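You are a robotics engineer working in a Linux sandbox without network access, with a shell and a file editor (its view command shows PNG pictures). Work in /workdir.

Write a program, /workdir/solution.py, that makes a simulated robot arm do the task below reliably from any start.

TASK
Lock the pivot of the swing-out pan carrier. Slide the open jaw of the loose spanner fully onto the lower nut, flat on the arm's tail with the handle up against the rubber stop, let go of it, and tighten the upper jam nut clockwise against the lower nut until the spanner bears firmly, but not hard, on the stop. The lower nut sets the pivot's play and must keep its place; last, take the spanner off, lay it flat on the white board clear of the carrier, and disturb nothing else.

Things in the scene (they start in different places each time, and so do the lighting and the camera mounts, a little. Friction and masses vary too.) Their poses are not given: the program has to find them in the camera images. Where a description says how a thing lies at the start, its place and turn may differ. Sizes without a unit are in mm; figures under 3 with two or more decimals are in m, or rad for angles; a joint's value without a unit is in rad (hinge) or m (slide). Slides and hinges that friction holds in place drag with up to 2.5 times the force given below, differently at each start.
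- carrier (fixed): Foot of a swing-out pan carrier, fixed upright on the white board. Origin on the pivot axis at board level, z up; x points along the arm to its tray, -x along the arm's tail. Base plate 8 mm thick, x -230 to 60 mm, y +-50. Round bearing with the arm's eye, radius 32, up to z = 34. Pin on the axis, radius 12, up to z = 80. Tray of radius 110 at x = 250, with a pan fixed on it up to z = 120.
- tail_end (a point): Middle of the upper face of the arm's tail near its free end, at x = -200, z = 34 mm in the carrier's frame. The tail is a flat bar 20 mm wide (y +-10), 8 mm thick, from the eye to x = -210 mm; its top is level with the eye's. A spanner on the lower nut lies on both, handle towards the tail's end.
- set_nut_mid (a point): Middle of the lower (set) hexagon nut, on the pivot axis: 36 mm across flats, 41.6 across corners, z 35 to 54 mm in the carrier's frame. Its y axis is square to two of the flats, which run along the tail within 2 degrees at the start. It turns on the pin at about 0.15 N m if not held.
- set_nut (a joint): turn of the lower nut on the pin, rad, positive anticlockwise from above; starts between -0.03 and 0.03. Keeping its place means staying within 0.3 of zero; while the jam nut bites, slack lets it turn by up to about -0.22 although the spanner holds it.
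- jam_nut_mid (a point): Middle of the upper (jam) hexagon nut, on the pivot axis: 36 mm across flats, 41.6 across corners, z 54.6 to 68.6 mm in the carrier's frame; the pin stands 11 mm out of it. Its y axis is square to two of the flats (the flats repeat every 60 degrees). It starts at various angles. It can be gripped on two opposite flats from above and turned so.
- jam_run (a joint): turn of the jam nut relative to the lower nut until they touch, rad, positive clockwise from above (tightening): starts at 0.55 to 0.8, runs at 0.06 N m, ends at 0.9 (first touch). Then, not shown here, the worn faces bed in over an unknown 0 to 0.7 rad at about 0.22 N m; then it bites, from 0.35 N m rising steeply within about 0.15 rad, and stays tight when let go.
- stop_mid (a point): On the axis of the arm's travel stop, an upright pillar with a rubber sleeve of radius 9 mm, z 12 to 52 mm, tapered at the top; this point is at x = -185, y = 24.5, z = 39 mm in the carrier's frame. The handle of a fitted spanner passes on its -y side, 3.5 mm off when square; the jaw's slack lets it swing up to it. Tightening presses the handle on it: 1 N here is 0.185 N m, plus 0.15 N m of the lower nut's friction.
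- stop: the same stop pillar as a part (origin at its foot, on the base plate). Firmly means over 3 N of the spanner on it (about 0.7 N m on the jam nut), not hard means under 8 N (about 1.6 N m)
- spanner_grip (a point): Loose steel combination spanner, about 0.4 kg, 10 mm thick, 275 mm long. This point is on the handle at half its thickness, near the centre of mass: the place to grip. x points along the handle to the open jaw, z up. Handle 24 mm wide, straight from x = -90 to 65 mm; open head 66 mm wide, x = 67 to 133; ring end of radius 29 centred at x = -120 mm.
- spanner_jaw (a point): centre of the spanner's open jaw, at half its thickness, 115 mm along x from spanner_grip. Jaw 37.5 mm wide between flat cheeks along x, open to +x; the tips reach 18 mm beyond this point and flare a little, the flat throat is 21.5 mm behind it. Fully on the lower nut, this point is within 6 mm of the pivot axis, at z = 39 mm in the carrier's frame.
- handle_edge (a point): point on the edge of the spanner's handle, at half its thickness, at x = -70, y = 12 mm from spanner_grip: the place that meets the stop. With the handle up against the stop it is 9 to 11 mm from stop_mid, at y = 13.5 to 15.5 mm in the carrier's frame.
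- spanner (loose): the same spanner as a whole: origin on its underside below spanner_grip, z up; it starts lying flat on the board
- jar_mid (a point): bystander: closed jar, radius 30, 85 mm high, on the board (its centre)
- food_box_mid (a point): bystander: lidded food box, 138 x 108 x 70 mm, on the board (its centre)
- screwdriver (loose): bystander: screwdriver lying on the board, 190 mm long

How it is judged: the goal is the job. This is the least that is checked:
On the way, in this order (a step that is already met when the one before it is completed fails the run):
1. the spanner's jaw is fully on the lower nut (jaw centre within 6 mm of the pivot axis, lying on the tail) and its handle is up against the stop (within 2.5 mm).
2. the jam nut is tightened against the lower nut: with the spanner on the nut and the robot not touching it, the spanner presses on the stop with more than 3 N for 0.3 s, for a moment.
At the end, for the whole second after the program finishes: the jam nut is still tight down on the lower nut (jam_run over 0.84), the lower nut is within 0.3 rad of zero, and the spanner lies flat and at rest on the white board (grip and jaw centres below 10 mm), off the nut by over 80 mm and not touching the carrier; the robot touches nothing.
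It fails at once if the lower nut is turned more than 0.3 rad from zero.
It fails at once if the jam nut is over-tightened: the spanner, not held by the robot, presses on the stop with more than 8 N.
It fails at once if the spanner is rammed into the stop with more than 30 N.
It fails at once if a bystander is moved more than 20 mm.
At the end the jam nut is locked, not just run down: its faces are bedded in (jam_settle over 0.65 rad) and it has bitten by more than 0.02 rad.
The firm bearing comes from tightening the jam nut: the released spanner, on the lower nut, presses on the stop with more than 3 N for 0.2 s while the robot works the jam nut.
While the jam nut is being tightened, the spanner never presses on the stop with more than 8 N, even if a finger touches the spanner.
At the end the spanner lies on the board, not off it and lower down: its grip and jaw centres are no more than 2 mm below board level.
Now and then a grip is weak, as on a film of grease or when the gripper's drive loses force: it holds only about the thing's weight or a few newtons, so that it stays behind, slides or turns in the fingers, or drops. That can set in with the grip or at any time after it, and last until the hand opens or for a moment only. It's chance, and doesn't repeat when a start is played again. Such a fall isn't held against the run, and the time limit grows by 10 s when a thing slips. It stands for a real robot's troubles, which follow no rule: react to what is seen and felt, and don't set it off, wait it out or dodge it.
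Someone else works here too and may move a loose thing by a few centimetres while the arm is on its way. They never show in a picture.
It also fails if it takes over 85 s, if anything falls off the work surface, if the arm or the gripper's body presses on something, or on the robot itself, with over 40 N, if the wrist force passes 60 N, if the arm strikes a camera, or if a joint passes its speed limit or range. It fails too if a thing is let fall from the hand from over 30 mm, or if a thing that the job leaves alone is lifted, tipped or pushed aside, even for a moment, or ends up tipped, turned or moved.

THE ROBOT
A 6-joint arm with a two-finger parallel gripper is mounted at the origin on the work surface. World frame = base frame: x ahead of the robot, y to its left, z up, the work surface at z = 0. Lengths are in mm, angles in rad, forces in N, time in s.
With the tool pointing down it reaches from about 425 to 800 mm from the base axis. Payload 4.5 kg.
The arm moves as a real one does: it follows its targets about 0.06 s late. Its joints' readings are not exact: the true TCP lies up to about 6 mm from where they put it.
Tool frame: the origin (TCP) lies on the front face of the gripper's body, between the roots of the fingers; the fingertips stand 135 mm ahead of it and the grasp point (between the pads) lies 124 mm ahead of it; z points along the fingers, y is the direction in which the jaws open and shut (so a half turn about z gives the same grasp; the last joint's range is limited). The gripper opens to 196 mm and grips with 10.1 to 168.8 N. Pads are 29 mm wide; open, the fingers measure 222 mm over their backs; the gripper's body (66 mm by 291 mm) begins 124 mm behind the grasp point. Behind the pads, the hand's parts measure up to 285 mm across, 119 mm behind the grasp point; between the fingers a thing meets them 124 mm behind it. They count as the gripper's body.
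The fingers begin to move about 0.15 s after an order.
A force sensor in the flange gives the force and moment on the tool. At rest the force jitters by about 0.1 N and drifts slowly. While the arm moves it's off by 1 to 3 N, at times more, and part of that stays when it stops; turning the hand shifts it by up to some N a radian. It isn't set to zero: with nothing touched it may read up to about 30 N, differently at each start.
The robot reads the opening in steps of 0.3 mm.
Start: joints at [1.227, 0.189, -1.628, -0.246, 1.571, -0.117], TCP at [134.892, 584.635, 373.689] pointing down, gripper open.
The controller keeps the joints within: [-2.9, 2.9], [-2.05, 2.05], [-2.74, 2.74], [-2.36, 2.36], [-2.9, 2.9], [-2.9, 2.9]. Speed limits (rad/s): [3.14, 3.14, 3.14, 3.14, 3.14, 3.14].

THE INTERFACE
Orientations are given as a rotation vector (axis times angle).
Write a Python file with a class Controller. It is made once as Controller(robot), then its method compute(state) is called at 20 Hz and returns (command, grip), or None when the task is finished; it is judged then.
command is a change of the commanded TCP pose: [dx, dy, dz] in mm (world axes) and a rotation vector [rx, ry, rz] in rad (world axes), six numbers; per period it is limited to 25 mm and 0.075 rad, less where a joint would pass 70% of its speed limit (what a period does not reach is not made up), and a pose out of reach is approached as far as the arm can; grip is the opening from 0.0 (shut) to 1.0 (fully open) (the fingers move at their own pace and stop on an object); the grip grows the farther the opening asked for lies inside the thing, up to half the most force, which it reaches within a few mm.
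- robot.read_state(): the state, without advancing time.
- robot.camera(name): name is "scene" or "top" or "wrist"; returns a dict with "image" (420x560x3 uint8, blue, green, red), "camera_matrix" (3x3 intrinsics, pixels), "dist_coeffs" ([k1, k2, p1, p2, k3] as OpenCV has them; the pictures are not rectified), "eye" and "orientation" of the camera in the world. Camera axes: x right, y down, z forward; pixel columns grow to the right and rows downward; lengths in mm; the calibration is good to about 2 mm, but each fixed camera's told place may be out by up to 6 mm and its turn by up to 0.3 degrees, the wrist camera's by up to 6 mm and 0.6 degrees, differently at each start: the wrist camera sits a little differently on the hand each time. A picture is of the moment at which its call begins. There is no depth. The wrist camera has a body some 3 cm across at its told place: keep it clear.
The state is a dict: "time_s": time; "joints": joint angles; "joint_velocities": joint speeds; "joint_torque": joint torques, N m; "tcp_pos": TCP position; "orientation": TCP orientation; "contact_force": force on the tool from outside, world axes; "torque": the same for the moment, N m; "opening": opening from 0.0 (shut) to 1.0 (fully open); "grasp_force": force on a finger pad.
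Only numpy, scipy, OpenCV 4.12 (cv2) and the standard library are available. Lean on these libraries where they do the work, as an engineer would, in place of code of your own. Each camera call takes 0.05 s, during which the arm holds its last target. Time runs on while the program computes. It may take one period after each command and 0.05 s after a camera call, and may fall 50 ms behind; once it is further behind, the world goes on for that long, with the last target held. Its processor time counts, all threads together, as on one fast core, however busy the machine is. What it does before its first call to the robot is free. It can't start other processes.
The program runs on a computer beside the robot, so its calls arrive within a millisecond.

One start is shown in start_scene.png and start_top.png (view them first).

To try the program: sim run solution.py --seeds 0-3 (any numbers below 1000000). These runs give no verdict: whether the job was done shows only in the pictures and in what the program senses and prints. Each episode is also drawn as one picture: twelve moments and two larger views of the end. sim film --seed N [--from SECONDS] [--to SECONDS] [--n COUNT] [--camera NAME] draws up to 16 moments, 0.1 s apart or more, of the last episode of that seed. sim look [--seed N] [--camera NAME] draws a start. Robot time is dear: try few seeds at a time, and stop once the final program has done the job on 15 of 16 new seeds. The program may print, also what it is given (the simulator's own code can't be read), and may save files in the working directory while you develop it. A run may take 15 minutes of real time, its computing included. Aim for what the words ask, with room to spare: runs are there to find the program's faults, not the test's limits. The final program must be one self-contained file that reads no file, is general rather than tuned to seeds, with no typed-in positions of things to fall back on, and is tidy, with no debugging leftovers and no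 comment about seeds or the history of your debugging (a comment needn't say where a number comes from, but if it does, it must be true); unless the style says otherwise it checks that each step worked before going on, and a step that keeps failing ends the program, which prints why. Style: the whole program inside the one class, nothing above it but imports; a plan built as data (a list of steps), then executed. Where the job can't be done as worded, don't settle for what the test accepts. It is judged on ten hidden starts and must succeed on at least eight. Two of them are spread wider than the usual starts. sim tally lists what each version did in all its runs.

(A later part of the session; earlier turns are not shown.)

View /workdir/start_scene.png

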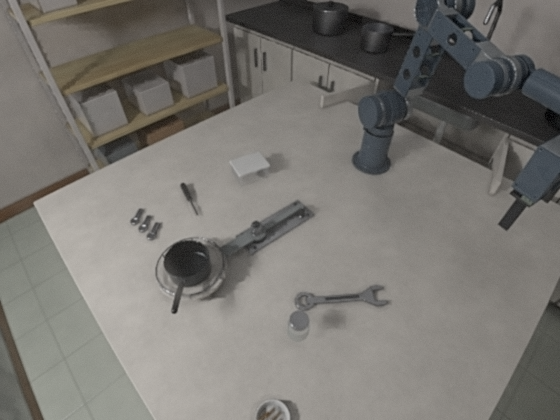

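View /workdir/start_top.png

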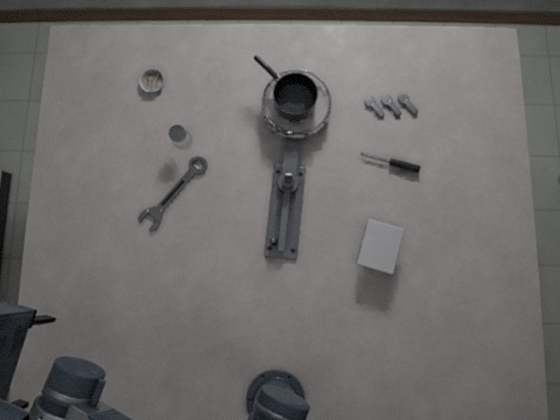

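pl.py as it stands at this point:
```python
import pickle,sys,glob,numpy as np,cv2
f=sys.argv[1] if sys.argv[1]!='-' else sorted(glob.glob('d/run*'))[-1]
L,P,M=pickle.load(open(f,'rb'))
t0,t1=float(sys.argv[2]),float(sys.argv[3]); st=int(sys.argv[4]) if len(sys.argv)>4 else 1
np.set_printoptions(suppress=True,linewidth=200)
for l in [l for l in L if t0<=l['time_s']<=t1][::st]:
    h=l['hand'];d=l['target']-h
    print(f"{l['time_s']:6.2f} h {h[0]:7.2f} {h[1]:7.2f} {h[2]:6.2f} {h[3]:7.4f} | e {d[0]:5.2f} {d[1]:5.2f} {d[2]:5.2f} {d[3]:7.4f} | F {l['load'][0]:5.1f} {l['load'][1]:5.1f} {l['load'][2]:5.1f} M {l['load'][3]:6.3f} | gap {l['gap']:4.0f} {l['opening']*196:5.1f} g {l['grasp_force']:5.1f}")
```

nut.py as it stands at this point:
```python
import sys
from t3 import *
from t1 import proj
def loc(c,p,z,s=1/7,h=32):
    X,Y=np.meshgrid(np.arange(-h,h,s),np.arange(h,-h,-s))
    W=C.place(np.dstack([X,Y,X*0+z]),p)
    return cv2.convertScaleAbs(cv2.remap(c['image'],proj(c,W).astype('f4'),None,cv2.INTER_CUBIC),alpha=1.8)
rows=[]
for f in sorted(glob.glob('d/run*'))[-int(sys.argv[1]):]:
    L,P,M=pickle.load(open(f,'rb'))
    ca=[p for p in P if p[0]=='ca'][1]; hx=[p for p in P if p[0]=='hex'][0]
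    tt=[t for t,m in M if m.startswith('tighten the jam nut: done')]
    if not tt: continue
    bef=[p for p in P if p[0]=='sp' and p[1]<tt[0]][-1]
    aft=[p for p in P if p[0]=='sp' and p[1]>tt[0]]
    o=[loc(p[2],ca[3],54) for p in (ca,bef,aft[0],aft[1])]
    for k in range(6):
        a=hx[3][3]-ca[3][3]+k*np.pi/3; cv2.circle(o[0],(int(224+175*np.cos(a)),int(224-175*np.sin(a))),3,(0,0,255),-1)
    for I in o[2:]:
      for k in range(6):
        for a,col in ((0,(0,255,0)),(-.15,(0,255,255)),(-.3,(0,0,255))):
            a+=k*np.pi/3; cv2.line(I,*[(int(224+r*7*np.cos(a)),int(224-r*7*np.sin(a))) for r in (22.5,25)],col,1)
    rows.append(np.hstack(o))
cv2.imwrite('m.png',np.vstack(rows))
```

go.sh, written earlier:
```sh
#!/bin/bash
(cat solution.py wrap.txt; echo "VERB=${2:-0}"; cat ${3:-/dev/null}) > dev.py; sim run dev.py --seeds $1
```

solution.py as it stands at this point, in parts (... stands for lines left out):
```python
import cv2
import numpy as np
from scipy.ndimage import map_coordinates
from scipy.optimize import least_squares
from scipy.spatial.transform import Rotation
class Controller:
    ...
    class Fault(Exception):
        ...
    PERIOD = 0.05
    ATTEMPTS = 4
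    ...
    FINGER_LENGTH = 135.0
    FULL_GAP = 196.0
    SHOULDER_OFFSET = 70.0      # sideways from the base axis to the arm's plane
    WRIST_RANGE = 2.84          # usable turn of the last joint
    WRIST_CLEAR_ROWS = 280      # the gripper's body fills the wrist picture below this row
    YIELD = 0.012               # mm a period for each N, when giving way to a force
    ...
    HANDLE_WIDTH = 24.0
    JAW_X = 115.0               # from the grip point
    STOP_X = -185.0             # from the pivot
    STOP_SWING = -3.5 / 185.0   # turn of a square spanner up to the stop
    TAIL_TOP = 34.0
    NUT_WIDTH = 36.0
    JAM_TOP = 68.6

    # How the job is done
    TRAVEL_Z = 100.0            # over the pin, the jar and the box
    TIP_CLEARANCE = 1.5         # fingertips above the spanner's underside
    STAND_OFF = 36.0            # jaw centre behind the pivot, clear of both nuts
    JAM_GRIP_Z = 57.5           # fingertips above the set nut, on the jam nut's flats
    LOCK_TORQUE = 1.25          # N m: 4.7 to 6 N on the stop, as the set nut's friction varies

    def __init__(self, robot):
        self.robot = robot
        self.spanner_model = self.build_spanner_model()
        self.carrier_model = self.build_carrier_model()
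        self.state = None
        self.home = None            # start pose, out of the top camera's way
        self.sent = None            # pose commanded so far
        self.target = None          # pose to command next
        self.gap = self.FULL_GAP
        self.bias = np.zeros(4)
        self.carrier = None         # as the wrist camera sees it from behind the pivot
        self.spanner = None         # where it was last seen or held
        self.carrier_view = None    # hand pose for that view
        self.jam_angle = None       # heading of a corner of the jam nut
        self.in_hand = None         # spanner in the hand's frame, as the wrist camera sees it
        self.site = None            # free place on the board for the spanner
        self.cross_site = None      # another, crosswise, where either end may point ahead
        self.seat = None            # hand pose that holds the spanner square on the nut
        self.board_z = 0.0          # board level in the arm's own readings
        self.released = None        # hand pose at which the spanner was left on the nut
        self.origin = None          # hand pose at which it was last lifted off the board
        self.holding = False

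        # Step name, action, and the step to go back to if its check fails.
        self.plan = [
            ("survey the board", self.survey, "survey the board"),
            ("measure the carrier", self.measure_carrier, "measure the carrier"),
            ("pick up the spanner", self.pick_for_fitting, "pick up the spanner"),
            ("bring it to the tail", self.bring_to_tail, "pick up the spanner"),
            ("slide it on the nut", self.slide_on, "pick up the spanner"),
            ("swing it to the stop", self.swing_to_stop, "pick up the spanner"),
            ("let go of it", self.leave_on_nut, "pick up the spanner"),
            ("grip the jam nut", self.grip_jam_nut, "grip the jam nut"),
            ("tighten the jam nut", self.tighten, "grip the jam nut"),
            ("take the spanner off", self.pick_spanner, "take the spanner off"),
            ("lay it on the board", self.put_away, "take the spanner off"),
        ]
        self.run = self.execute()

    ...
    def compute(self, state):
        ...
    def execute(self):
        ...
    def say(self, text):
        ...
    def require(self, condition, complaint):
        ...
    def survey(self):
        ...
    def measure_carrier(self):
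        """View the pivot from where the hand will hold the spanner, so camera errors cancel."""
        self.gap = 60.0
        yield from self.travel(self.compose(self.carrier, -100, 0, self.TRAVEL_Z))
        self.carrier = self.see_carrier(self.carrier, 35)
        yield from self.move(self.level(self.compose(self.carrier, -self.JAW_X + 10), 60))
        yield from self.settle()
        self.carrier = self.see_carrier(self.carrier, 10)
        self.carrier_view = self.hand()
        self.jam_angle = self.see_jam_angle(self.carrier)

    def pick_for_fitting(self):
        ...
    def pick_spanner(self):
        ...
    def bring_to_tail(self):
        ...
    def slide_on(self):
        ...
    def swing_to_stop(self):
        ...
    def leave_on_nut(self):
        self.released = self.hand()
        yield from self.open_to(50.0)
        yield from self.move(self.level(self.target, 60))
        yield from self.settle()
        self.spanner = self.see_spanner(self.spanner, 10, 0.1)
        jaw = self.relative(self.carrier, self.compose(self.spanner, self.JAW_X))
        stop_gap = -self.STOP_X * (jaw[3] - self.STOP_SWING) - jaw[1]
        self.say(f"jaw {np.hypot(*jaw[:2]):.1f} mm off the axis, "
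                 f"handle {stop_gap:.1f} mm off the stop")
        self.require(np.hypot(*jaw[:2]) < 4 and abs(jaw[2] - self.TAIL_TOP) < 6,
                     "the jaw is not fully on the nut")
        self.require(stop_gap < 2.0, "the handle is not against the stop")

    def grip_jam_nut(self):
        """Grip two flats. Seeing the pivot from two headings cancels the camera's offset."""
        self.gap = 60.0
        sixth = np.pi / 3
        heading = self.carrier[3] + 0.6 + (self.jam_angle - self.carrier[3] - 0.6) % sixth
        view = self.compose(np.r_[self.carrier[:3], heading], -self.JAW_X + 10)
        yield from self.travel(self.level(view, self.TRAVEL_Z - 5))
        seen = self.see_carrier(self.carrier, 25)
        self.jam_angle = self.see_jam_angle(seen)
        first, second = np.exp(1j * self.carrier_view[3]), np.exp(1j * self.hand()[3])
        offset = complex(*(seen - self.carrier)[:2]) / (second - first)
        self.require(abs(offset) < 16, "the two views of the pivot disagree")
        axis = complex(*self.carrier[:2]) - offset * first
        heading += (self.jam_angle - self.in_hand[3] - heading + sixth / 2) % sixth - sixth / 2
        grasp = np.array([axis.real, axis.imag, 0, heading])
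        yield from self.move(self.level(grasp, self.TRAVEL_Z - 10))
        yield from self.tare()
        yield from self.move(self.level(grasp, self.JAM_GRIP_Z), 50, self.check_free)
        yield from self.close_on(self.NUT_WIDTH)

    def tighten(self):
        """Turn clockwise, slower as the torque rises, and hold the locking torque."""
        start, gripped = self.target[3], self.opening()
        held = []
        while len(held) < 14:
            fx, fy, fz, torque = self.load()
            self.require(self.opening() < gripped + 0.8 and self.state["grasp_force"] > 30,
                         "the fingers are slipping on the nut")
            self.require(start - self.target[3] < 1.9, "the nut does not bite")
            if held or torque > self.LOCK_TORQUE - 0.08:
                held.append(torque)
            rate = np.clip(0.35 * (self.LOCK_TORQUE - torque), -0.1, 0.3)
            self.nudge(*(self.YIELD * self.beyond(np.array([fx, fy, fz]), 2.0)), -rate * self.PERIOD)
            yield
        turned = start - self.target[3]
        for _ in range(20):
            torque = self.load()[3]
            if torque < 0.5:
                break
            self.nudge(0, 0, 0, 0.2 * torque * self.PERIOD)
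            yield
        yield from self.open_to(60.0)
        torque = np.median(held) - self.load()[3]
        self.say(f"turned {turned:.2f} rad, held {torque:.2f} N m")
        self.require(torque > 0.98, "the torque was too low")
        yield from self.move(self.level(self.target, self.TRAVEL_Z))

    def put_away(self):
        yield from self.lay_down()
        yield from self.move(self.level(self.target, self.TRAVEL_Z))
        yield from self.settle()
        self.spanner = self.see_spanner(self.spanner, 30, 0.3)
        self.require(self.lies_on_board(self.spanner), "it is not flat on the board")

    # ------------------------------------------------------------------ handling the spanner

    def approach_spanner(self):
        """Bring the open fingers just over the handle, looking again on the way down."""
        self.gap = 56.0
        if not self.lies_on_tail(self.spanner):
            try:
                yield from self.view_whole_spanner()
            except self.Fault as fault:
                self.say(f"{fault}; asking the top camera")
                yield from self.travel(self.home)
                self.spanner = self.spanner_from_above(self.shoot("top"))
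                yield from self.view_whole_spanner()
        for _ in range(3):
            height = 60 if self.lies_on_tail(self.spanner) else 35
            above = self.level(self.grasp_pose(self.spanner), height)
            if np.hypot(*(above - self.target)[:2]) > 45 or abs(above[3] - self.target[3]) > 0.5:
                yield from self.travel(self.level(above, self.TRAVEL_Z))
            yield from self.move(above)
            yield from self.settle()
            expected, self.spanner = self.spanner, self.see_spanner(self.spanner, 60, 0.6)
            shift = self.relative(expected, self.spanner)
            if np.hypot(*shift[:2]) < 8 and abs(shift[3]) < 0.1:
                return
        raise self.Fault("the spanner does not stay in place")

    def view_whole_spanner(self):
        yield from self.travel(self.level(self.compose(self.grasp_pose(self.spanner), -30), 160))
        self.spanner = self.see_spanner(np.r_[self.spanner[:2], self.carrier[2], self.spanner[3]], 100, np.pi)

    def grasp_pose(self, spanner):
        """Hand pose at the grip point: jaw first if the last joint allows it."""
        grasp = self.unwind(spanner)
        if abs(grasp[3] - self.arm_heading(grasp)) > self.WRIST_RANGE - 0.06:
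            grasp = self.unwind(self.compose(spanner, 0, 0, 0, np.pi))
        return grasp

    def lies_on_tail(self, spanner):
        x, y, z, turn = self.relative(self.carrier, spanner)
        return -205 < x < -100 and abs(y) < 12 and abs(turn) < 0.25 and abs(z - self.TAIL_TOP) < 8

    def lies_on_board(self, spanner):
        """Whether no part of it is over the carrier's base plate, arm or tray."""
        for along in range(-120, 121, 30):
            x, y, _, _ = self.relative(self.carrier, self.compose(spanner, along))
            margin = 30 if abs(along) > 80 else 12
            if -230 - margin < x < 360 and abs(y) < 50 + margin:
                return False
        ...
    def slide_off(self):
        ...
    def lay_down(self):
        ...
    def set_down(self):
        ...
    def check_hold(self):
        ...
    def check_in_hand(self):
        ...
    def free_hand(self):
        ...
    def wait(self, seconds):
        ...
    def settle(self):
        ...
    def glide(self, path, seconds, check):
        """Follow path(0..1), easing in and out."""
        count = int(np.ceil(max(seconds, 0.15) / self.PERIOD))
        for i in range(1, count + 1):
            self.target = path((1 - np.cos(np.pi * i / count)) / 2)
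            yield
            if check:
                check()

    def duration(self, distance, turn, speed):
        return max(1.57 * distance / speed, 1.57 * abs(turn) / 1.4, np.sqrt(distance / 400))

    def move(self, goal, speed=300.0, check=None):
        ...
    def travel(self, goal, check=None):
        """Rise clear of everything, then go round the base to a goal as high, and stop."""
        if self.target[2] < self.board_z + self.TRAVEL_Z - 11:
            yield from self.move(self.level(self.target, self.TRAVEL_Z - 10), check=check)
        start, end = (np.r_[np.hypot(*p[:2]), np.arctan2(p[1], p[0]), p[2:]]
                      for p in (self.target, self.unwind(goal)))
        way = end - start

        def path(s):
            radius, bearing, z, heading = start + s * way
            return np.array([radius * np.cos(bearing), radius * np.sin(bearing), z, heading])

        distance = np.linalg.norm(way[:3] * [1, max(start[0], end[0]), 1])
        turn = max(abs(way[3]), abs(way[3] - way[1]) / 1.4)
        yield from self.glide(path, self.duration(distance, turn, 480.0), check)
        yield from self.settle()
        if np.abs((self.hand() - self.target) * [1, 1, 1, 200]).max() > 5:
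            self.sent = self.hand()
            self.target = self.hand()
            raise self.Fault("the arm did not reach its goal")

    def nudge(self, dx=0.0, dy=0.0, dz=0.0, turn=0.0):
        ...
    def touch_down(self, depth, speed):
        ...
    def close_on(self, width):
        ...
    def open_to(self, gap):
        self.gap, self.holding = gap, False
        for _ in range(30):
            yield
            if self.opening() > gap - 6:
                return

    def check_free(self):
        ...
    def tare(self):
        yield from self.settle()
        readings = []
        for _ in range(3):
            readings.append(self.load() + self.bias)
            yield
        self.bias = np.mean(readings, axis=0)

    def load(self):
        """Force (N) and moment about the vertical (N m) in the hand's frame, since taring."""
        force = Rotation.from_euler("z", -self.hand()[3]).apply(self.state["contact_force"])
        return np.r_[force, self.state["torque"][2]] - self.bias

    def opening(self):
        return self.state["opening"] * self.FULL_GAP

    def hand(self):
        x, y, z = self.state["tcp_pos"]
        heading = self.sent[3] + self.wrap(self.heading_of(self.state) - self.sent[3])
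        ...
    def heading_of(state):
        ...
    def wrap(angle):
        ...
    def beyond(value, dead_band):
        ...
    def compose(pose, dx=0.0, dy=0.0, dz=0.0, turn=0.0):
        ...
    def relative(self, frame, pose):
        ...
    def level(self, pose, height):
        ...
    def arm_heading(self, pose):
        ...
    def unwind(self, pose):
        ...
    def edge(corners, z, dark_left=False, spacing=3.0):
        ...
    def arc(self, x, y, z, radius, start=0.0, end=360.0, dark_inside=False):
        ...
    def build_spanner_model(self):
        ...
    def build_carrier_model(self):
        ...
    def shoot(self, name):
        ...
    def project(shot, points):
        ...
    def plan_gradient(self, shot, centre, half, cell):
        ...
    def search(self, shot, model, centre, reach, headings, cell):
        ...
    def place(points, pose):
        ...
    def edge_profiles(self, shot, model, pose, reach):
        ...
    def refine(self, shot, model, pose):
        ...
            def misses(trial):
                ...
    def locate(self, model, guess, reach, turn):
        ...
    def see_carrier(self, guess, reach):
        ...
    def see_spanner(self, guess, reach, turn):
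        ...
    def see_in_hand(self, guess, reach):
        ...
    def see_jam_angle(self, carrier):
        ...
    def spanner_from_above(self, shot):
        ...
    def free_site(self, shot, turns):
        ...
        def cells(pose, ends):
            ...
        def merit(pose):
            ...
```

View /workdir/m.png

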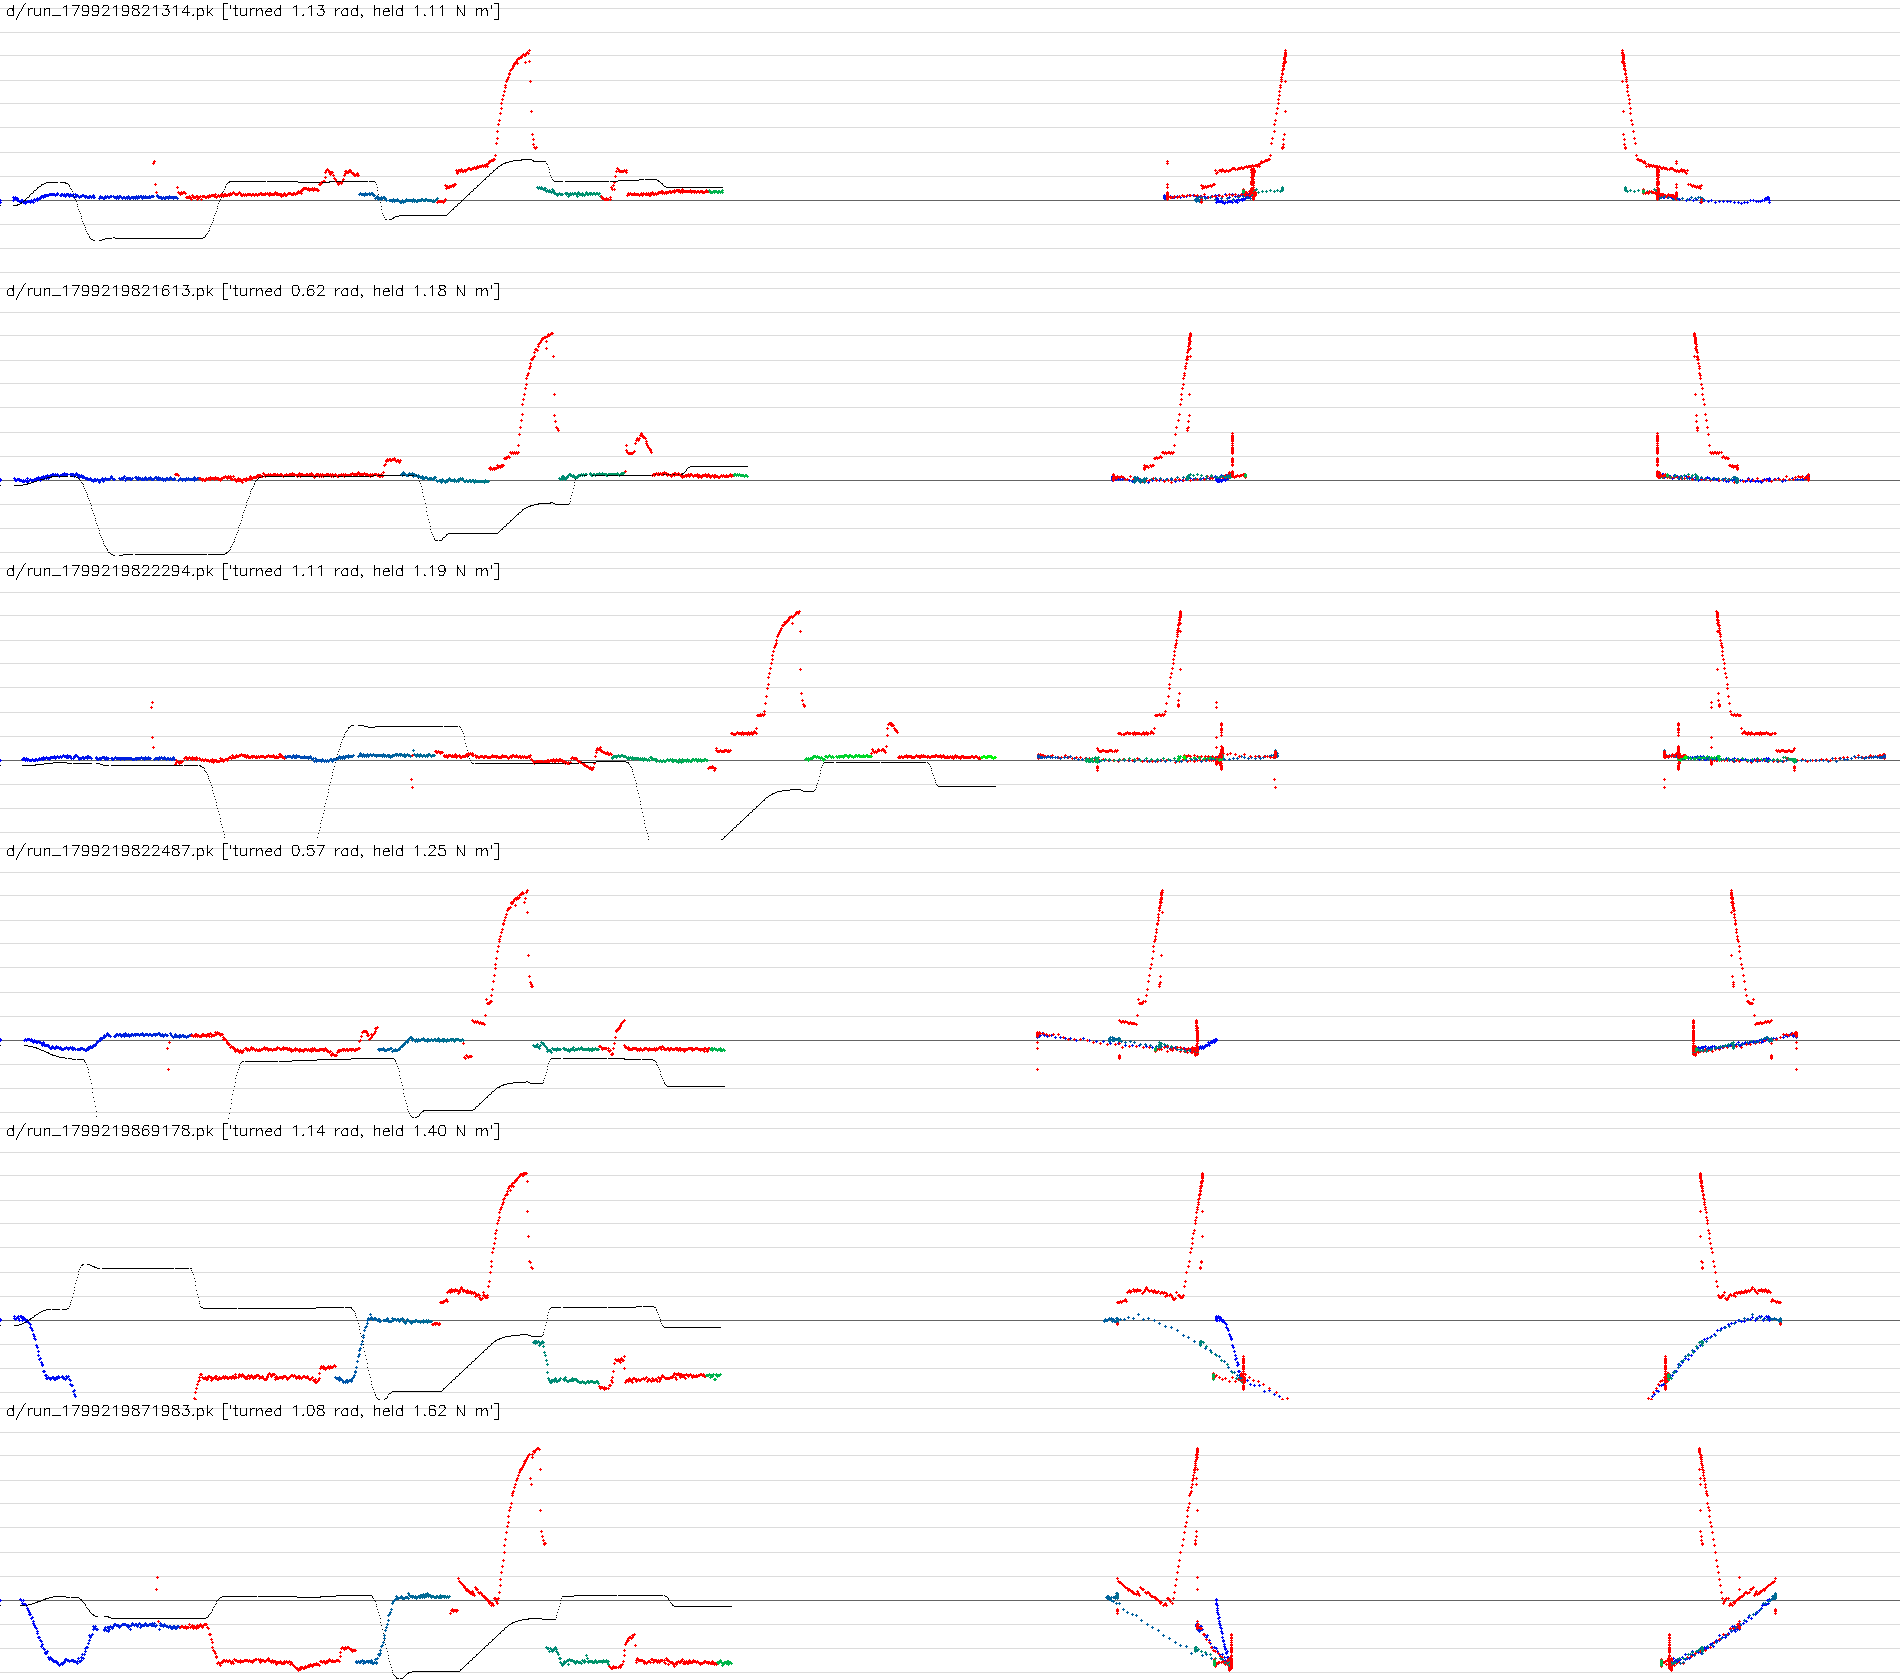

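```bash
cd /workdir; python3 pl.py d/run_1799219822487.pk 19.8 23.9 2; python3 nut.py 6; python3 -c "
import cv2;I=cv2.imread('m.png');cv2.imwrite('m.png',cv2.resize(I,None,fx=.7,fy=.7,interpolation=cv2.INTER_AREA))"
```

View /workdir/m.png

```text
 19.84 h  504.63   15.14  36.93  0.2903 | e  0.48  0.11 -0.40  0.0000 | F  -0.2  -0.9  -0.2 M -0.011 | gap    0  23.3 g  84.4
 19.94 h  505.14   15.30  36.92  0.2904 | e  0.35  0.06 -0.39 -0.0000 | F  -0.5  -0.7  -0.3 M -0.003 | gap    0  23.3 g  84.4
 20.04 h  505.48   15.41  36.90  0.2904 | e  0.39  0.07 -0.36 -0.0000 | F  -0.8  -0.7  -0.1 M -0.005 | gap    0  23.3 g  84.4
 20.14 h  505.86   15.52  36.91  0.2903 | e  0.39  0.07 -0.38  0.0000 | F  -0.7  -0.5  -0.2 M -0.005 | gap    0  23.3 g  84.4
 20.24 h  506.25   15.63  36.92  0.2903 | e  0.38  0.08 -0.38  0.0000 | F  -0.8  -0.6  -0.4 M -0.009 | gap    0  23.3 g  84.4
 20.34 h  506.64   15.75  36.92  0.2903 | e  0.38  0.07 -0.38  0.0000 | F  -0.5  -0.4  -0.5 M  0.008 | gap    0  23.3 g  84.4
 20.44 h  507.02   15.86  36.92  0.2904 | e  0.38  0.07 -0.38  0.0000 | F  -0.2  -0.4  -0.5 M -0.008 | gap    0  23.3 g  84.4
 20.54 h  507.26   15.96  36.77  0.2903 | e  0.53  0.09 -0.23  0.0001 | F  -2.3  -0.7   0.3 M -0.020 | gap    0  23.3 g  84.4
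 20.64 h  507.37   16.02  36.61  0.2902 | e -0.48 -0.24 -0.07  0.0002 | F  -3.4  -0.8   0.7 M -0.021 | gap    0  23.3 g  84.4
 20.74 h  507.15   16.06  36.44  0.2902 | e -0.26 -0.27  0.10  0.0002 | F  -0.7  -1.0   0.2 M -0.041 | gap    0  23.3 g  84.4
 20.84 h  507.13   16.06  36.46  0.2902 | e -0.24 -0.28  0.08  0.0002 | F  -0.7  -1.2   0.3 M -0.045 | gap    0  23.3 g  84.4
 20.94 h  507.05   16.07  36.57  0.2902 | e -0.19 -0.20 -0.04 -0.0006 | F   0.1   0.0  -0.3 M -0.008 | gap    0  23.3 g  84.4
 21.04 h  506.97   16.08  36.72  0.2902 | e -0.16 -0.03 -0.18 -0.0022 | F  -0.0  -0.1   0.0 M -0.008 | gap    0  23.3 g  84.4
 21.14 h  506.88   16.09  36.81  0.2887 | e -0.12  0.13 -0.27 -0.0023 | F   0.2   0.0  -0.3 M  0.037 | gap    0  23.3 g  84.4
 21.24 h  506.80   16.10  36.86  0.2865 | e -0.09  0.30 -0.32 -0.0017 | F   0.7   0.0  -0.1 M  0.028 | gap    0  23.3 g  84.4
 21.34 h  506.74   16.17  36.90  0.2845 | e -0.09  0.41 -0.36 -0.0014 | F   0.4   0.4  -0.4 M  0.035 | gap    0  23.3 g  84.4
 21.44 h  506.68   16.40  36.91  0.2829 | e -0.08  0.36 -0.37 -0.0014 | F   0.4   0.3  -0.2 M  0.033 | gap    0  23.3 g  84.4
 21.54 h  506.62   16.65  36.92  0.2814 | e -0.07  0.28 -0.38 -0.0014 | F   0.6   0.5  -0.1 M  0.039 | gap    0  23.3 g  84.4
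 21.64 h  506.57   16.89  36.92  0.2799 | e -0.07  0.22 -0.38 -0.0015 | F   0.8   0.6   0.2 M  0.038 | gap    0  23.3 g  84.4
 21.74 h  506.51   17.11  36.92  0.2783 | e -0.06  0.18 -0.38 -0.0016 | F   0.3   0.5  -0.1 M  0.034 | gap    0  23.3 g  84.4
 21.84 h  506.46   17.31  36.92  0.2768 | e -0.06  0.15 -0.38 -0.0016 | F   0.7   0.8   0.1 M  0.045 | gap    0  23.3 g  84.4
 21.94 h  506.41   17.50  36.92  0.2752 | e -0.06  0.14 -0.38 -0.0016 | F   0.4   0.4  -0.1 M  0.037 | gap    0  23.3 g  84.4
 22.04 h  506.36   17.68  36.92  0.2736 | e -0.06  0.14 -0.38 -0.0016 | F   0.7   0.5  -0.3 M  0.039 | gap    0  23.3 g  84.4
 22.14 h  506.31   17.86  36.92  0.2720 | e -0.06  0.14 -0.38 -0.0016 | F   0.8   0.7  -0.4 M  0.036 | gap    0  23.3 g  84.4
 22.24 h  506.26   18.03  36.92  0.2704 | e -0.06  0.13 -0.39 -0.0016 | F   0.8   0.4  -0.1 M  0.037 | gap    0  23.3 g  84.4
 22.34 h  506.21   18.21  36.92  0.2688 | e -0.06  0.14 -0.39 -0.0016 | F   0.8   0.5  -0.0 M  0.042 | gap    0  23.3 g  84.4
 22.44 h  506.17   18.38  36.92  0.2672 | e -0.06  0.14 -0.39 -0.0016 | F   0.8   0.0   0.0 M  0.054 | gap    0  23.3 g  84.4
 22.54 h  506.14   18.45  36.96  0.2656 | e -0.08  0.25 -0.42 -0.0017 | F   0.7  -0.6   0.1 M  0.115 | gap    0  23.3 g  84.4
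 22.64 h  506.12   18.51  36.99  0.2640 | e  0.00  0.00 -0.45  0.0000 | F   0.4  -1.5  -0.1 M  0.182 | gap    0  23.3 g  84.4
 22.74 h  506.12   18.51  37.00  0.2636 | e  0.00 -0.00 -0.46  0.0005 | F   0.6  -1.7  -0.3 M  0.194 | gap    0  23.3 g  84.4
 22.84 h  506.11   18.51  36.99  0.2635 | e  0.00 -0.00 -0.71  0.0005 | F   0.0   0.2   0.1 M -0.002 | gap    0  23.3 g  84.4
 22.94 h  506.13   18.51  37.05  0.2635 | e -0.02 -0.00 -1.26  0.0005 | F  -0.8   0.8  -0.2 M -0.015 | gap    0  23.3 g  84.4
 23.04 h  506.20   18.51  36.92  0.2638 | e -0.08 -0.00 -1.63  0.0003 | F  -1.2   1.4   0.8 M -0.037 | gap    0  23.3 g  84.4
 23.14 h  506.27   18.52  36.39  0.2639 | e -0.16 -0.01 -1.61  0.0001 | F  -0.9   1.3   1.6 M -0.055 | gap    0  23.3 g  84.4
 23.24 h  506.28   18.54  35.71  0.2641 | e -0.16 -0.03 -1.42 -0.0001 | F  -0.3   0.7   1.5 M -0.029 | gap    0  23.3 g  84.4
 23.34 h  506.38   18.54  35.26  0.2642 | e -0.26 -0.04  0.00 -0.0002 | F  -5.9   2.5  11.4 M -0.026 | gap    0  23.3 g  84.4
 23.44 h  506.23   18.57  35.30  0.2642 | e -0.11 -0.07 -0.04 -0.0002 | F   2.0  -0.2   2.4 M  0.002 | gap   50  23.3 g  84.4
 23.54 h  506.19   18.59  35.30  0.2644 | e -0.08 -0.08 -0.04 -0.0003 | F   3.0  -0.5   2.9 M  0.027 | gap   50  23.3 g  84.4
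 23.64 h  506.10   18.83  35.25  0.2643 | e  0.02 -0.32  0.01 -0.0003 | F   0.1   2.4   5.0 M -0.147 | gap   50  28.0 g   0.0
 23.74 h  506.05   18.96  35.33  0.2643 | e  0.07 -0.45  2.28 -0.0003 | F   0.3   2.3   4.7 M -0.155 | gap   50  45.2 g   0.0
 23.84 h  505.58   19.01  37.76  0.2643 | e  0.53 -0.50 13.58 -0.0003 | F   0.1   1.8   1.3 M -0.152 | gap   50  49.4 g   0.0
```

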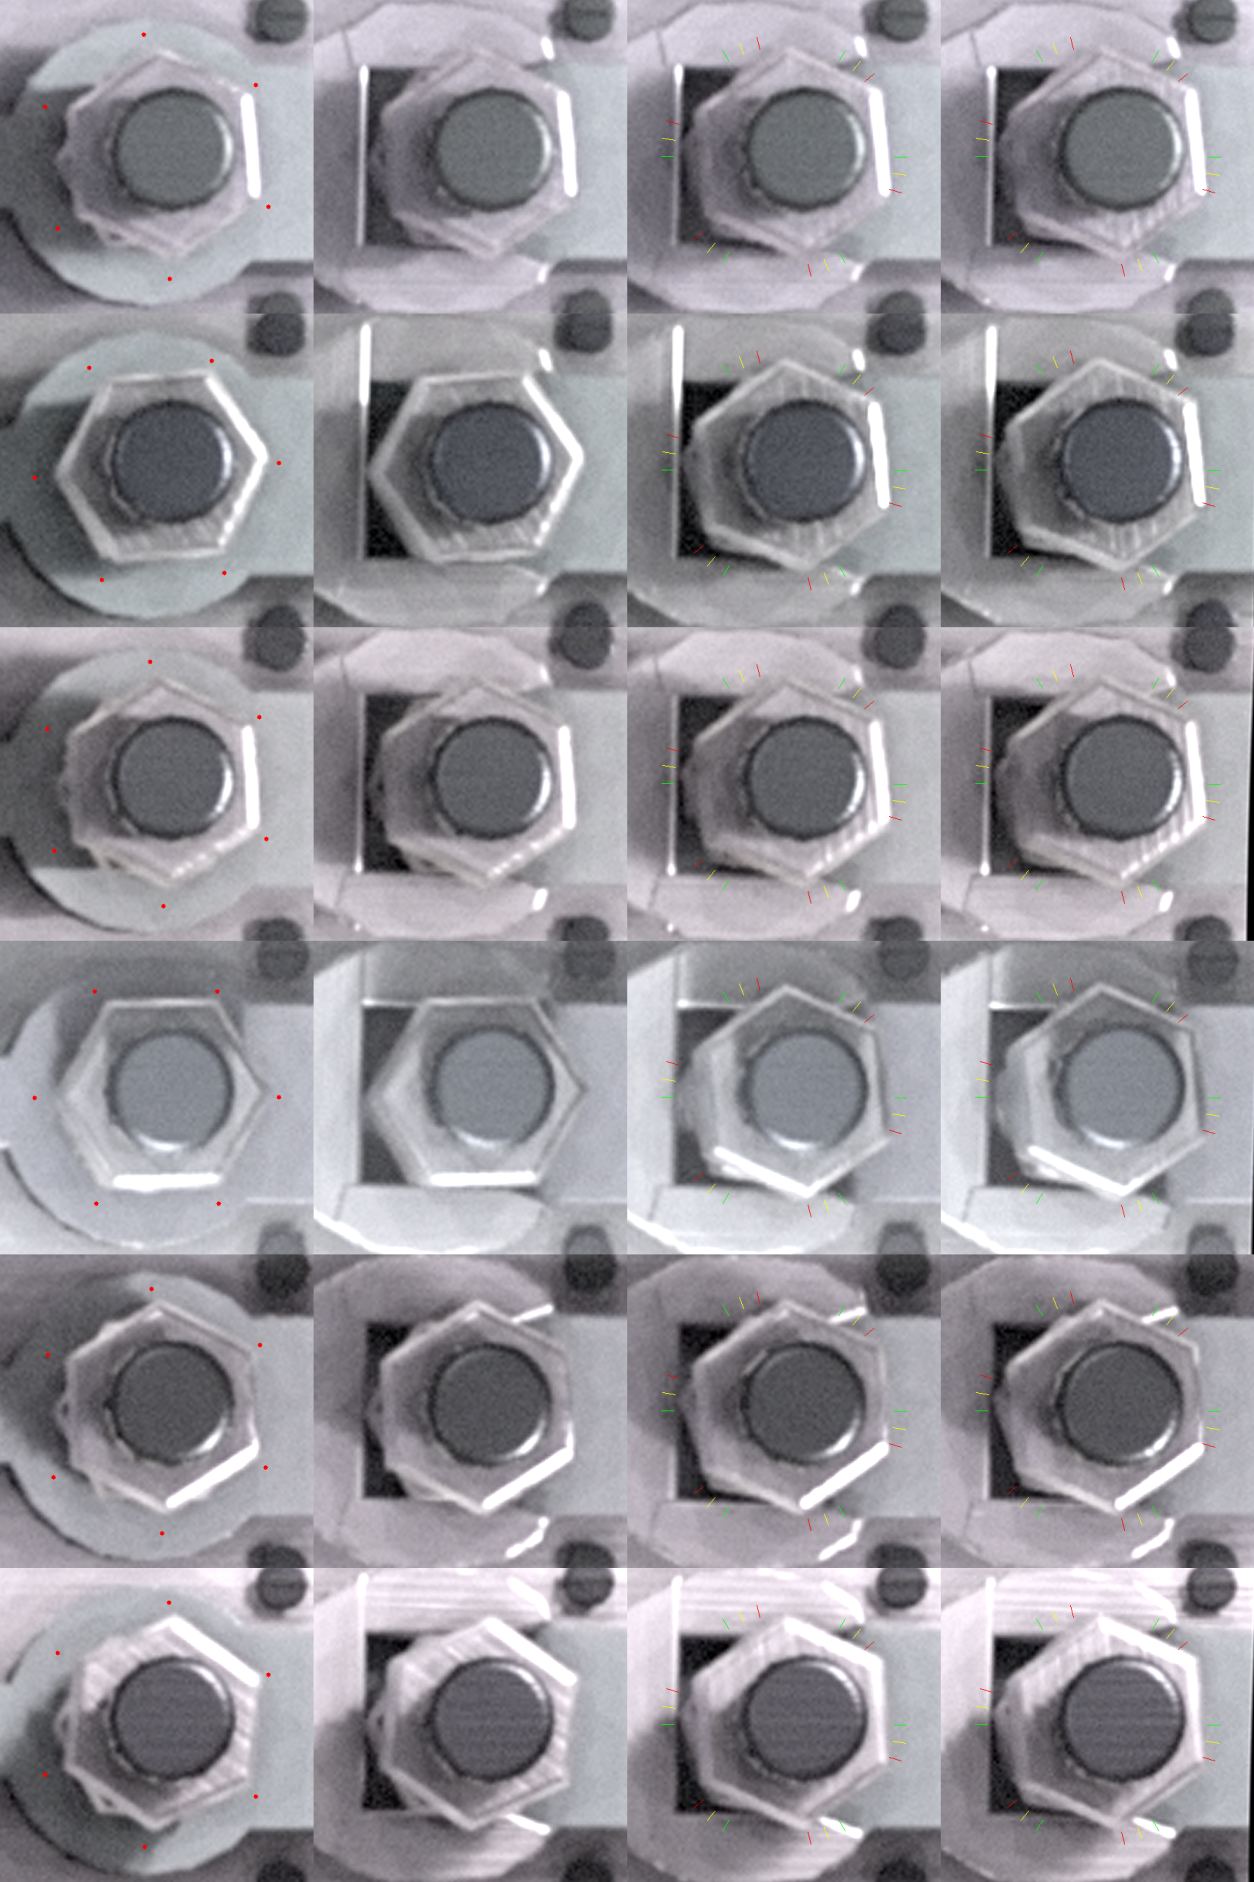

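```bash
cd /workdir; python3 - <<'E'
s=open('solution.py').read()
def rep(a,b):
    global s
    assert s.count(a)==1,a
    s=s.replace(a,b)
rep('''            ("grip the jam nut", self.grip_jam_nut, "grip the jam nut"),
            ("tighten the jam nut", self.tighten, "grip the jam nut"),
''','''            ("learn the sensor's zero", self.learn_zero, "learn the sensor's zero"),
            ("grip the jam nut", self.grip_jam_nut, "learn the sensor's zero"),
            ("tighten the jam nut", self.tighten, "learn the sensor's zero"),
''')
a=s.index('    def grip_jam_nut'); b=s.index('    def put_away')
s=s[:a]+'''    def learn_zero(self):
        """The sensor's zero shifts as the hand turns: record it over the coming turn, in air."""
        self.gap = 60.0
        heading = self.nearest_flats(self.carrier[3] + 1.15)
        view = self.unwind(self.compose(np.r_[self.carrier[:3], heading], -self.VIEW_BACK))
        view = self.level(view, self.TRAVEL_Z - 5)
        yield from self.travel(np.r_[self.target[:2], view[2], view[3] - self.MOST_TURN])
        samples = []
        yield from self.travel(view, lambda: samples.append([self.hand()[3], *self.wrench()]))
        samples = np.array(samples)
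        self.zero_curve = np.polyfit(samples[:, 0], samples[:, 1:], 3)

    def grip_jam_nut(self):
        """Grip two flats. Seeing the pivot from a second heading cancels the camera's offset."""
        seen = self.see_carrier(self.carrier, 25)
        self.jam_angle = self.see_jam_angle(seen)
        first, second = np.exp(1j * self.carrier_view[3]), np.exp(1j * self.hand()[3])
        offset = complex(*(seen - self.carrier)[:2]) / (second - first)
        self.require(abs(offset) < 18, "the two views of the pivot disagree")
        axis = complex(*self.carrier[:2]) - offset * first
        grasp = np.array([axis.real, axis.imag, 0, self.nearest_flats(self.target[3])])
        self.require(abs(grasp[3] - self.target[3]) < 0.2, "the jam nut has turned")
        yield from self.move(self.level(grasp, self.TRAVEL_Z - 15))
        yield from self.tare()
        yield from self.move(self.level(grasp, self.JAM_GRIP_Z), 50, self.check_free)
        yield from self.close_on(self.NUT_WIDTH)

    def tighten(self):
        """Turn clockwise, slower as the torque rises, and hold the locking torque."""
        start, gripped = self.hand()[3], self.opening()
        first_zero = np.polyval(self.zero_curve, start)
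        held = []
        while len(held) < 14:
            heading = self.hand()[3]
            self.jam_angle = heading
            load = self.load() - (np.polyval(self.zero_curve, heading) - first_zero)
            self.require(self.opening() < gripped + 0.8 and self.state["grasp_force"] > 40,
                         "the fingers are slipping on the nut")
            self.require(start - heading < self.MOST_TURN, "the nut does not bite")
            if held or load[3] > self.LOCK_TORQUE - 0.08:
                held.append(self.load()[3])
            rate = np.clip(0.4 * (self.LOCK_TORQUE - load[3]), -0.1, 0.3)
            self.nudge(*(self.YIELD * self.beyond(load[:3], 2.0)), -rate * self.PERIOD)
            yield
        turned = start - self.hand()[3]
        yield from self.move(self.compose(self.target, turn=0.02))
        yield from self.open_to(60.0)
        torque = np.median(held) - self.load()[3]
        self.say(f"turned {turned:.2f} rad, held {torque:.2f} N m")
        self.require(torque > 1.0, "the torque was too low")
        yield from self.move(self.level(self.target, self.TRAVEL_Z - 10))

    def nearest_flats(self, heading):
        """The heading nearest to this one at which the pads are square to the jam nut."""
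        return heading + self.wrap(6 * (self.jam_angle - self.in_hand[3] - heading)) / 6

'''+s[b:]
rep('''    LOCK_TORQUE''','''    VIEW_BACK = 105.0           # hand behind the pivot, with the camera nearly over it
    MOST_TURN = 1.6             # run-down, bedding in, slack and bite together, and a little over
    LOCK_TORQUE''')
rep("self.compose(self.carrier, -self.JAW_X + 10), 60)","self.compose(self.carrier, -self.VIEW_BACK), 60)")
rep("self.compose(self.carrier, -100, 0, self.TRAVEL_Z)","self.compose(self.carrier, -self.VIEW_BACK, 0, self.TRAVEL_Z)")
rep('''        self.bias = np.zeros(4)
''','''        self.bias = np.zeros(4)     # sensor reading at the last taring
        self.zero_curve = None      # unloaded sensor reading as a cubic in the heading
''')
rep("readings.append(self.load() + self.bias)","readings.append(self.wrench())")
rep('''    def load(self):
        """Force (N) and moment about the vertical (N m) in the hand's frame, since taring."""
''','''    def load(self):
        return self.wrench() - self.bias

    def wrench(self):
        """Force (N) and moment about the vertical (N m) in the hand's frame."""
''')
rep('''self.state["torque"][2]] - self.bias''','''self.state["torque"][2]]''')
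rep("stop_gap < 2.0","stop_gap < 2.5")
# motion profile
rep('''        """Follow path(0..1), easing in and out."""
        count = int(np.ceil(max(seconds, 0.15) / self.PERIOD))
        for i in range(1, count + 1):
            self.target = path((1 - np.cos(np.pi * i / count)) / 2)
            yield
            if check:
                check()

    def duration(self, distance, turn, speed):
        return max(1.57 * distance / speed, 1.57 * abs(turn) / 1.4, np.sqrt(distance / 400))
''','''        """Follow path(0..1), which takes so long at full speed, easing in and out."""
        cruise = max(1, int(np.ceil(seconds / self.PERIOD)))
        speeds = np.convolve(np.ones(cruise), np.hanning(min(cruise, 10) + 4)[1:-1])
        for share in np.cumsum(speeds) / speeds.sum():
            self.target = path(share)
            yield
            if check:
                check()

    @staticmethod
    def duration(distance, turn, speed):
        return max(distance / speed, abs(turn) / 1.4, np.sqrt(distance / 1200))
''')
rep("self.duration(distance, turn, 480.0)","self.duration(distance, turn, 420.0)")
# spanner search
a=s.index('    def approach_spanner'); b=s.index('    def grasp_pose')
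s=s[:a]+'''    def approach_spanner(self):
        """Bring the open fingers just over the handle, looking again on the way down."""
        self.gap = 56.0
        if not self.spanner_placed:
            try:
                yield from self.find_spanner()
            except self.Fault as fault:
                self.say(f"{fault}; asking the top camera")
                yield from self.travel(self.home)
                self.spanner = self.spanner_from_above(self.shoot("top"))
                yield from self.find_spanner()
        self.spanner_placed = False
        for _ in range(3):
            height = 35 if self.lies_on_board(self.spanner) else 62
            above = self.level(self.grasp_pose(self.spanner), height)
            if np.hypot(*(above - self.target)[:2]) > 15 or abs(above[3] - self.target[3]) > 0.2:
                yield from self.travel(self.level(above, self.TRAVEL_Z - 10))
            yield from self.move(above)
            yield from self.settle()
            expected, self.spanner = self.spanner, self.see_spanner(self.spanner, 60, 0.6)
            shift = self.relative(expected, self.spanner)
            if np.hypot(*shift[:2]) < 8 and abs(shift[3]) < 0.1:
                return
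        raise self.Fault("the spanner does not stay in place")

    def find_spanner(self):
        """Look for the whole spanner, at any heading, from high over where it last was."""
        above = self.compose(self.grasp_pose(self.spanner), -30)
        above[:2] *= np.clip(np.hypot(*above[:2]), 430, 760) / np.hypot(*above[:2])
        yield from self.travel(self.level(above, 160))
        fits = []
        for height in (0.0, self.TAIL_TOP, self.TAIL_TOP / 2):
            guess = np.r_[self.spanner[:2], self.carrier[2] + height, self.spanner[3]]
            fits.append(self.locate(self.spanner_model, guess, 110, np.pi))
            if fits[-1][1] > 0.68:
                break
        pose, quality = max(fits, key=lambda fit: fit[1])
        self.require(quality > 0.5, f"the spanner is not in sight (match {quality:.2f})")
        self.spanner = pose

'''+s[b:]
rep('''        self.holding = False
''','''        self.holding = False
        self.spanner_placed = False  # let go of at a known pose, so no search is needed
''')
rep('''        self.gap, self.holding = gap, False
''','''        if self.holding:
            self.spanner_placed = abs(self.opening() - self.HANDLE_WIDTH) < 3
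        self.gap, self.holding = gap, False
''')
open('solution.py','w').write(s)
E
./go.sh 5-12
```

```text
seed 5: ran (50.31 s, 1.61 s of it while the program computed)
  peaks (forces smoothed over 0.04 s; joint_speed as a share of its limit): {'wrist_N': 17.11, 'joint_speed': 0.5}
  printed:
      0.1 s  survey the board: done
      4.1 s  measure the carrier: done
    d/run_1799220016229.pk
     13.8 s  pick up the spanner: done
     17.5 s  bring it to the tail: done
     21.1 s  slide it on the nut: done
     23.4 s  swing it to the stop: done
     24.1 s  jaw 0.5 mm off the axis, handle -0.7 mm off the stop
     24.1 s  let go of it: done
     26.7 s  learn the sensor's zero: done
     30.6 s  grip the jam nut: done
     36.1 s  turned 1.10 rad, held 1.22 N m
     36.5 s  tighten the jam nut: done
     44.3 s  take the spanner off: done
     48.9 s  lay it on the board: done
seed 6: ran (50.63 s, 1.68 s of it while the program computed)
  peaks (forces smoothed over 0.04 s; joint_speed as a share of its limit): {'wrist_N': 18.25, 'joint_speed': 0.49}
  printed:
      0.1 s  survey the board: done
      4.3 s  measure the carrier: done
    d/run_1799220015811.pk
     14.1 s  pick up the spanner: done
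     18.1 s  bring it to the tail: done
     21.5 s  slide it on the nut: done
     23.9 s  swing it to the stop: done
     24.7 s  jaw 0.6 mm off the axis, handle 0.1 mm off the stop
     24.7 s  let go of it: done
     27.3 s  learn the sensor's zero: done
     31.3 s  grip the jam nut: done
     36.3 s  turned 0.97 rad, held 1.22 N m
     36.8 s  tighten the jam nut: done
     44.6 s  take the spanner off: done
     49.3 s  lay it on the board: done
seed 7: ran (51.86 s, 1.11 s of it while the program computed)
  peaks (forces smoothed over 0.04 s; joint_speed as a share of its limit): {'wrist_N': 22.18, 'joint_speed': 0.49}
  printed:
      0.1 s  survey the board: done
      3.8 s  measure the carrier: done
    d/run_1799220015610.pk
     14.1 s  pick up the spanner: done
     18.9 s  bring it to the tail: done
     22.3 s  slide it on the nut: done
     24.8 s  swing it to the stop: done
     25.5 s  jaw 1.1 mm off the axis, handle -1.1 mm off the stop
     25.5 s  let go of it: done
     28.1 s  learn the sensor's zero: done
     32.0 s  grip the jam nut: done
     37.6 s  turned 1.17 rad, held 1.19 N m
     38.0 s  tighten the jam nut: done
     45.8 s  take the spanner off: done
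     50.5 s  lay it on the board: done
seed 8: ran (49.63 s, 1.68 s of it while the program computed)
  peaks (forces smoothed over 0.04 s; joint_speed as a share of its limit): {'wrist_N': 21.33, 'joint_speed': 0.48}; upsets: ['spanner was moved 16 mm at 2.6 s']
  printed:
      0.1 s  survey the board: done
      4.2 s  measure the carrier: done
    d/run_1799220016337.pk
     13.4 s  pick up the spanner: done
     16.9 s  bring it to the tail: done
     20.5 s  slide it on the nut: done
     22.9 s  swing it to the stop: done
     23.6 s  jaw 0.5 mm off the axis, handle -0.1 mm off the stop
     23.6 s  let go of it: done
     26.2 s  learn the sensor's zero: done
     30.0 s  grip the jam nut: done
     35.4 s  turned 1.07 rad, held 1.18 N m
     35.9 s  tighten the jam nut: done
     43.6 s  take the spanner off: done
     48.2 s  lay it on the board: done
seed 9: ran (50.68 s, 1.68 s of it while the program computed)
  peaks (forces smoothed over 0.04 s; joint_speed as a share of its limit): {'wrist_N': 21.47, 'joint_speed': 0.58}; upsets: ['spanner was moved 22 mm at 3.0 s']
  printed:
      0.1 s  survey the board: done
      4.8 s  measure the carrier: done
    d/run_1799220061776.pk
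     14.9 s  pick up the spanner: done
     19.2 s  bring it to the tail: done
     22.6 s  slide it on the nut: done
     25.1 s  swing it to the stop: done
     25.8 s  jaw 0.7 mm off the axis, handle -0.2 mm off the stop
     25.8 s  let go of it: done
     29.1 s  learn the sensor's zero: done
     33.0 s  grip the jam nut: done
     36.3 s  turned 0.46 rad, held 1.19 N m
     36.8 s  tighten the jam nut: done
     44.5 s  take the spanner off: done
     49.3 s  lay it on the board: done
seed 10: ran (65.61 s, 1.16 s of it while the program computed)
  peaks (forces smoothed over 0.04 s; joint_speed as a share of its limit): {'wrist_N': 16.53, 'joint_speed': 0.48}
  printed:
      0.1 s  survey the board: done
      4.1 s  measure the carrier: done
    d/run_1799220064175.pk
     14.4 s  pick up the spanner: done
     19.1 s  bring it to the tail: done
     22.6 s  slide it on the nut: done
     24.9 s  swing it to the stop: done
     25.7 s  jaw 0.9 mm off the axis, handle -0.3 mm off the stop
     25.7 s  let go of it: done
     28.8 s  learn the sensor's zero: done
     32.6 s  grip the jam nut: done
     36.7 s  turned 0.65 rad, held 1.19 N m
     37.1 s  tighten the jam nut: done
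     44.0 s  take the spanner off: the spanner is not in sight (match 0.46)
     52.9 s  take the spanner off: the spanner has shifted in the fingers
     59.5 s  take the spanner off: done
     64.2 s  lay it on the board: done
seed 11: ran (67.23 s, 1.23 s of it while the program computed)
  peaks (forces smoothed over 0.04 s; joint_speed as a share of its limit): {'wrist_N': 20.04, 'joint_speed': 0.51}
  printed:
      0.1 s  survey the board: done
      3.9 s  measure the carrier: done
    d/run_1799220068006.pk
     30.7 s  pick up the spanner: done
     34.9 s  bring it to the tail: done
     38.4 s  slide it on the nut: done
     40.8 s  swing it to the stop: done
     41.5 s  jaw 0.6 mm off the axis, handle -0.7 mm off the stop
     41.5 s  let go of it: done
     44.2 s  learn the sensor's zero: done
     48.2 s  grip the jam nut: done
     52.9 s  turned 0.88 rad, held 1.20 N m
     53.4 s  tighten the jam nut: done
     61.1 s  take the spanner off: done
     65.9 s  lay it on the board: done
seed 12: ran (50.58 s, 1.52 s of it while the program computed)
  peaks (forces smoothed over 0.04 s; joint_speed as a share of its limit): {'wrist_N': 18.18, 'joint_speed': 0.62}
  printed:
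      0.1 s  survey the board: done
      4.2 s  measure the carrier: done
    d/run_1799220067392.pk
     14.5 s  pick up the spanner: done
     19.1 s  bring it to the tail: done
     22.5 s  slide it on the nut: done
     25.0 s  swing it to the stop: done
     25.7 s  jaw 0.8 mm off the axis, handle -0.3 mm off the stop
     25.7 s  let go of it: done
     28.9 s  learn the sensor's zero: done
     32.7 s  grip the jam nut: done
     36.3 s  turned 0.56 rad, held 1.21 N m
     36.8 s  tighten the jam nut: done
     44.5 s  take the spanner off: done
     49.2 s  lay it on the board: done
seed 5 drawn, picture: /workdir/pics/film_18_5.png
seed 6 drawn, picture: /workdir/pics/film_18_6.png
seed 7 drawn, picture: /workdir/pics/film_18_7.png
seed 8 drawn, picture: /workdir/pics/film_18_8.png
seed 9 drawn, picture: /workdir/pics/film_18_9.png
seed 10 drawn, picture: /workdir/pics/film_18_10.png
seed 11 drawn, picture: /workdir/pics/film_18_11.png
seed 12 drawn, picture: /workdir/pics/film_18_12.png
8 run
```

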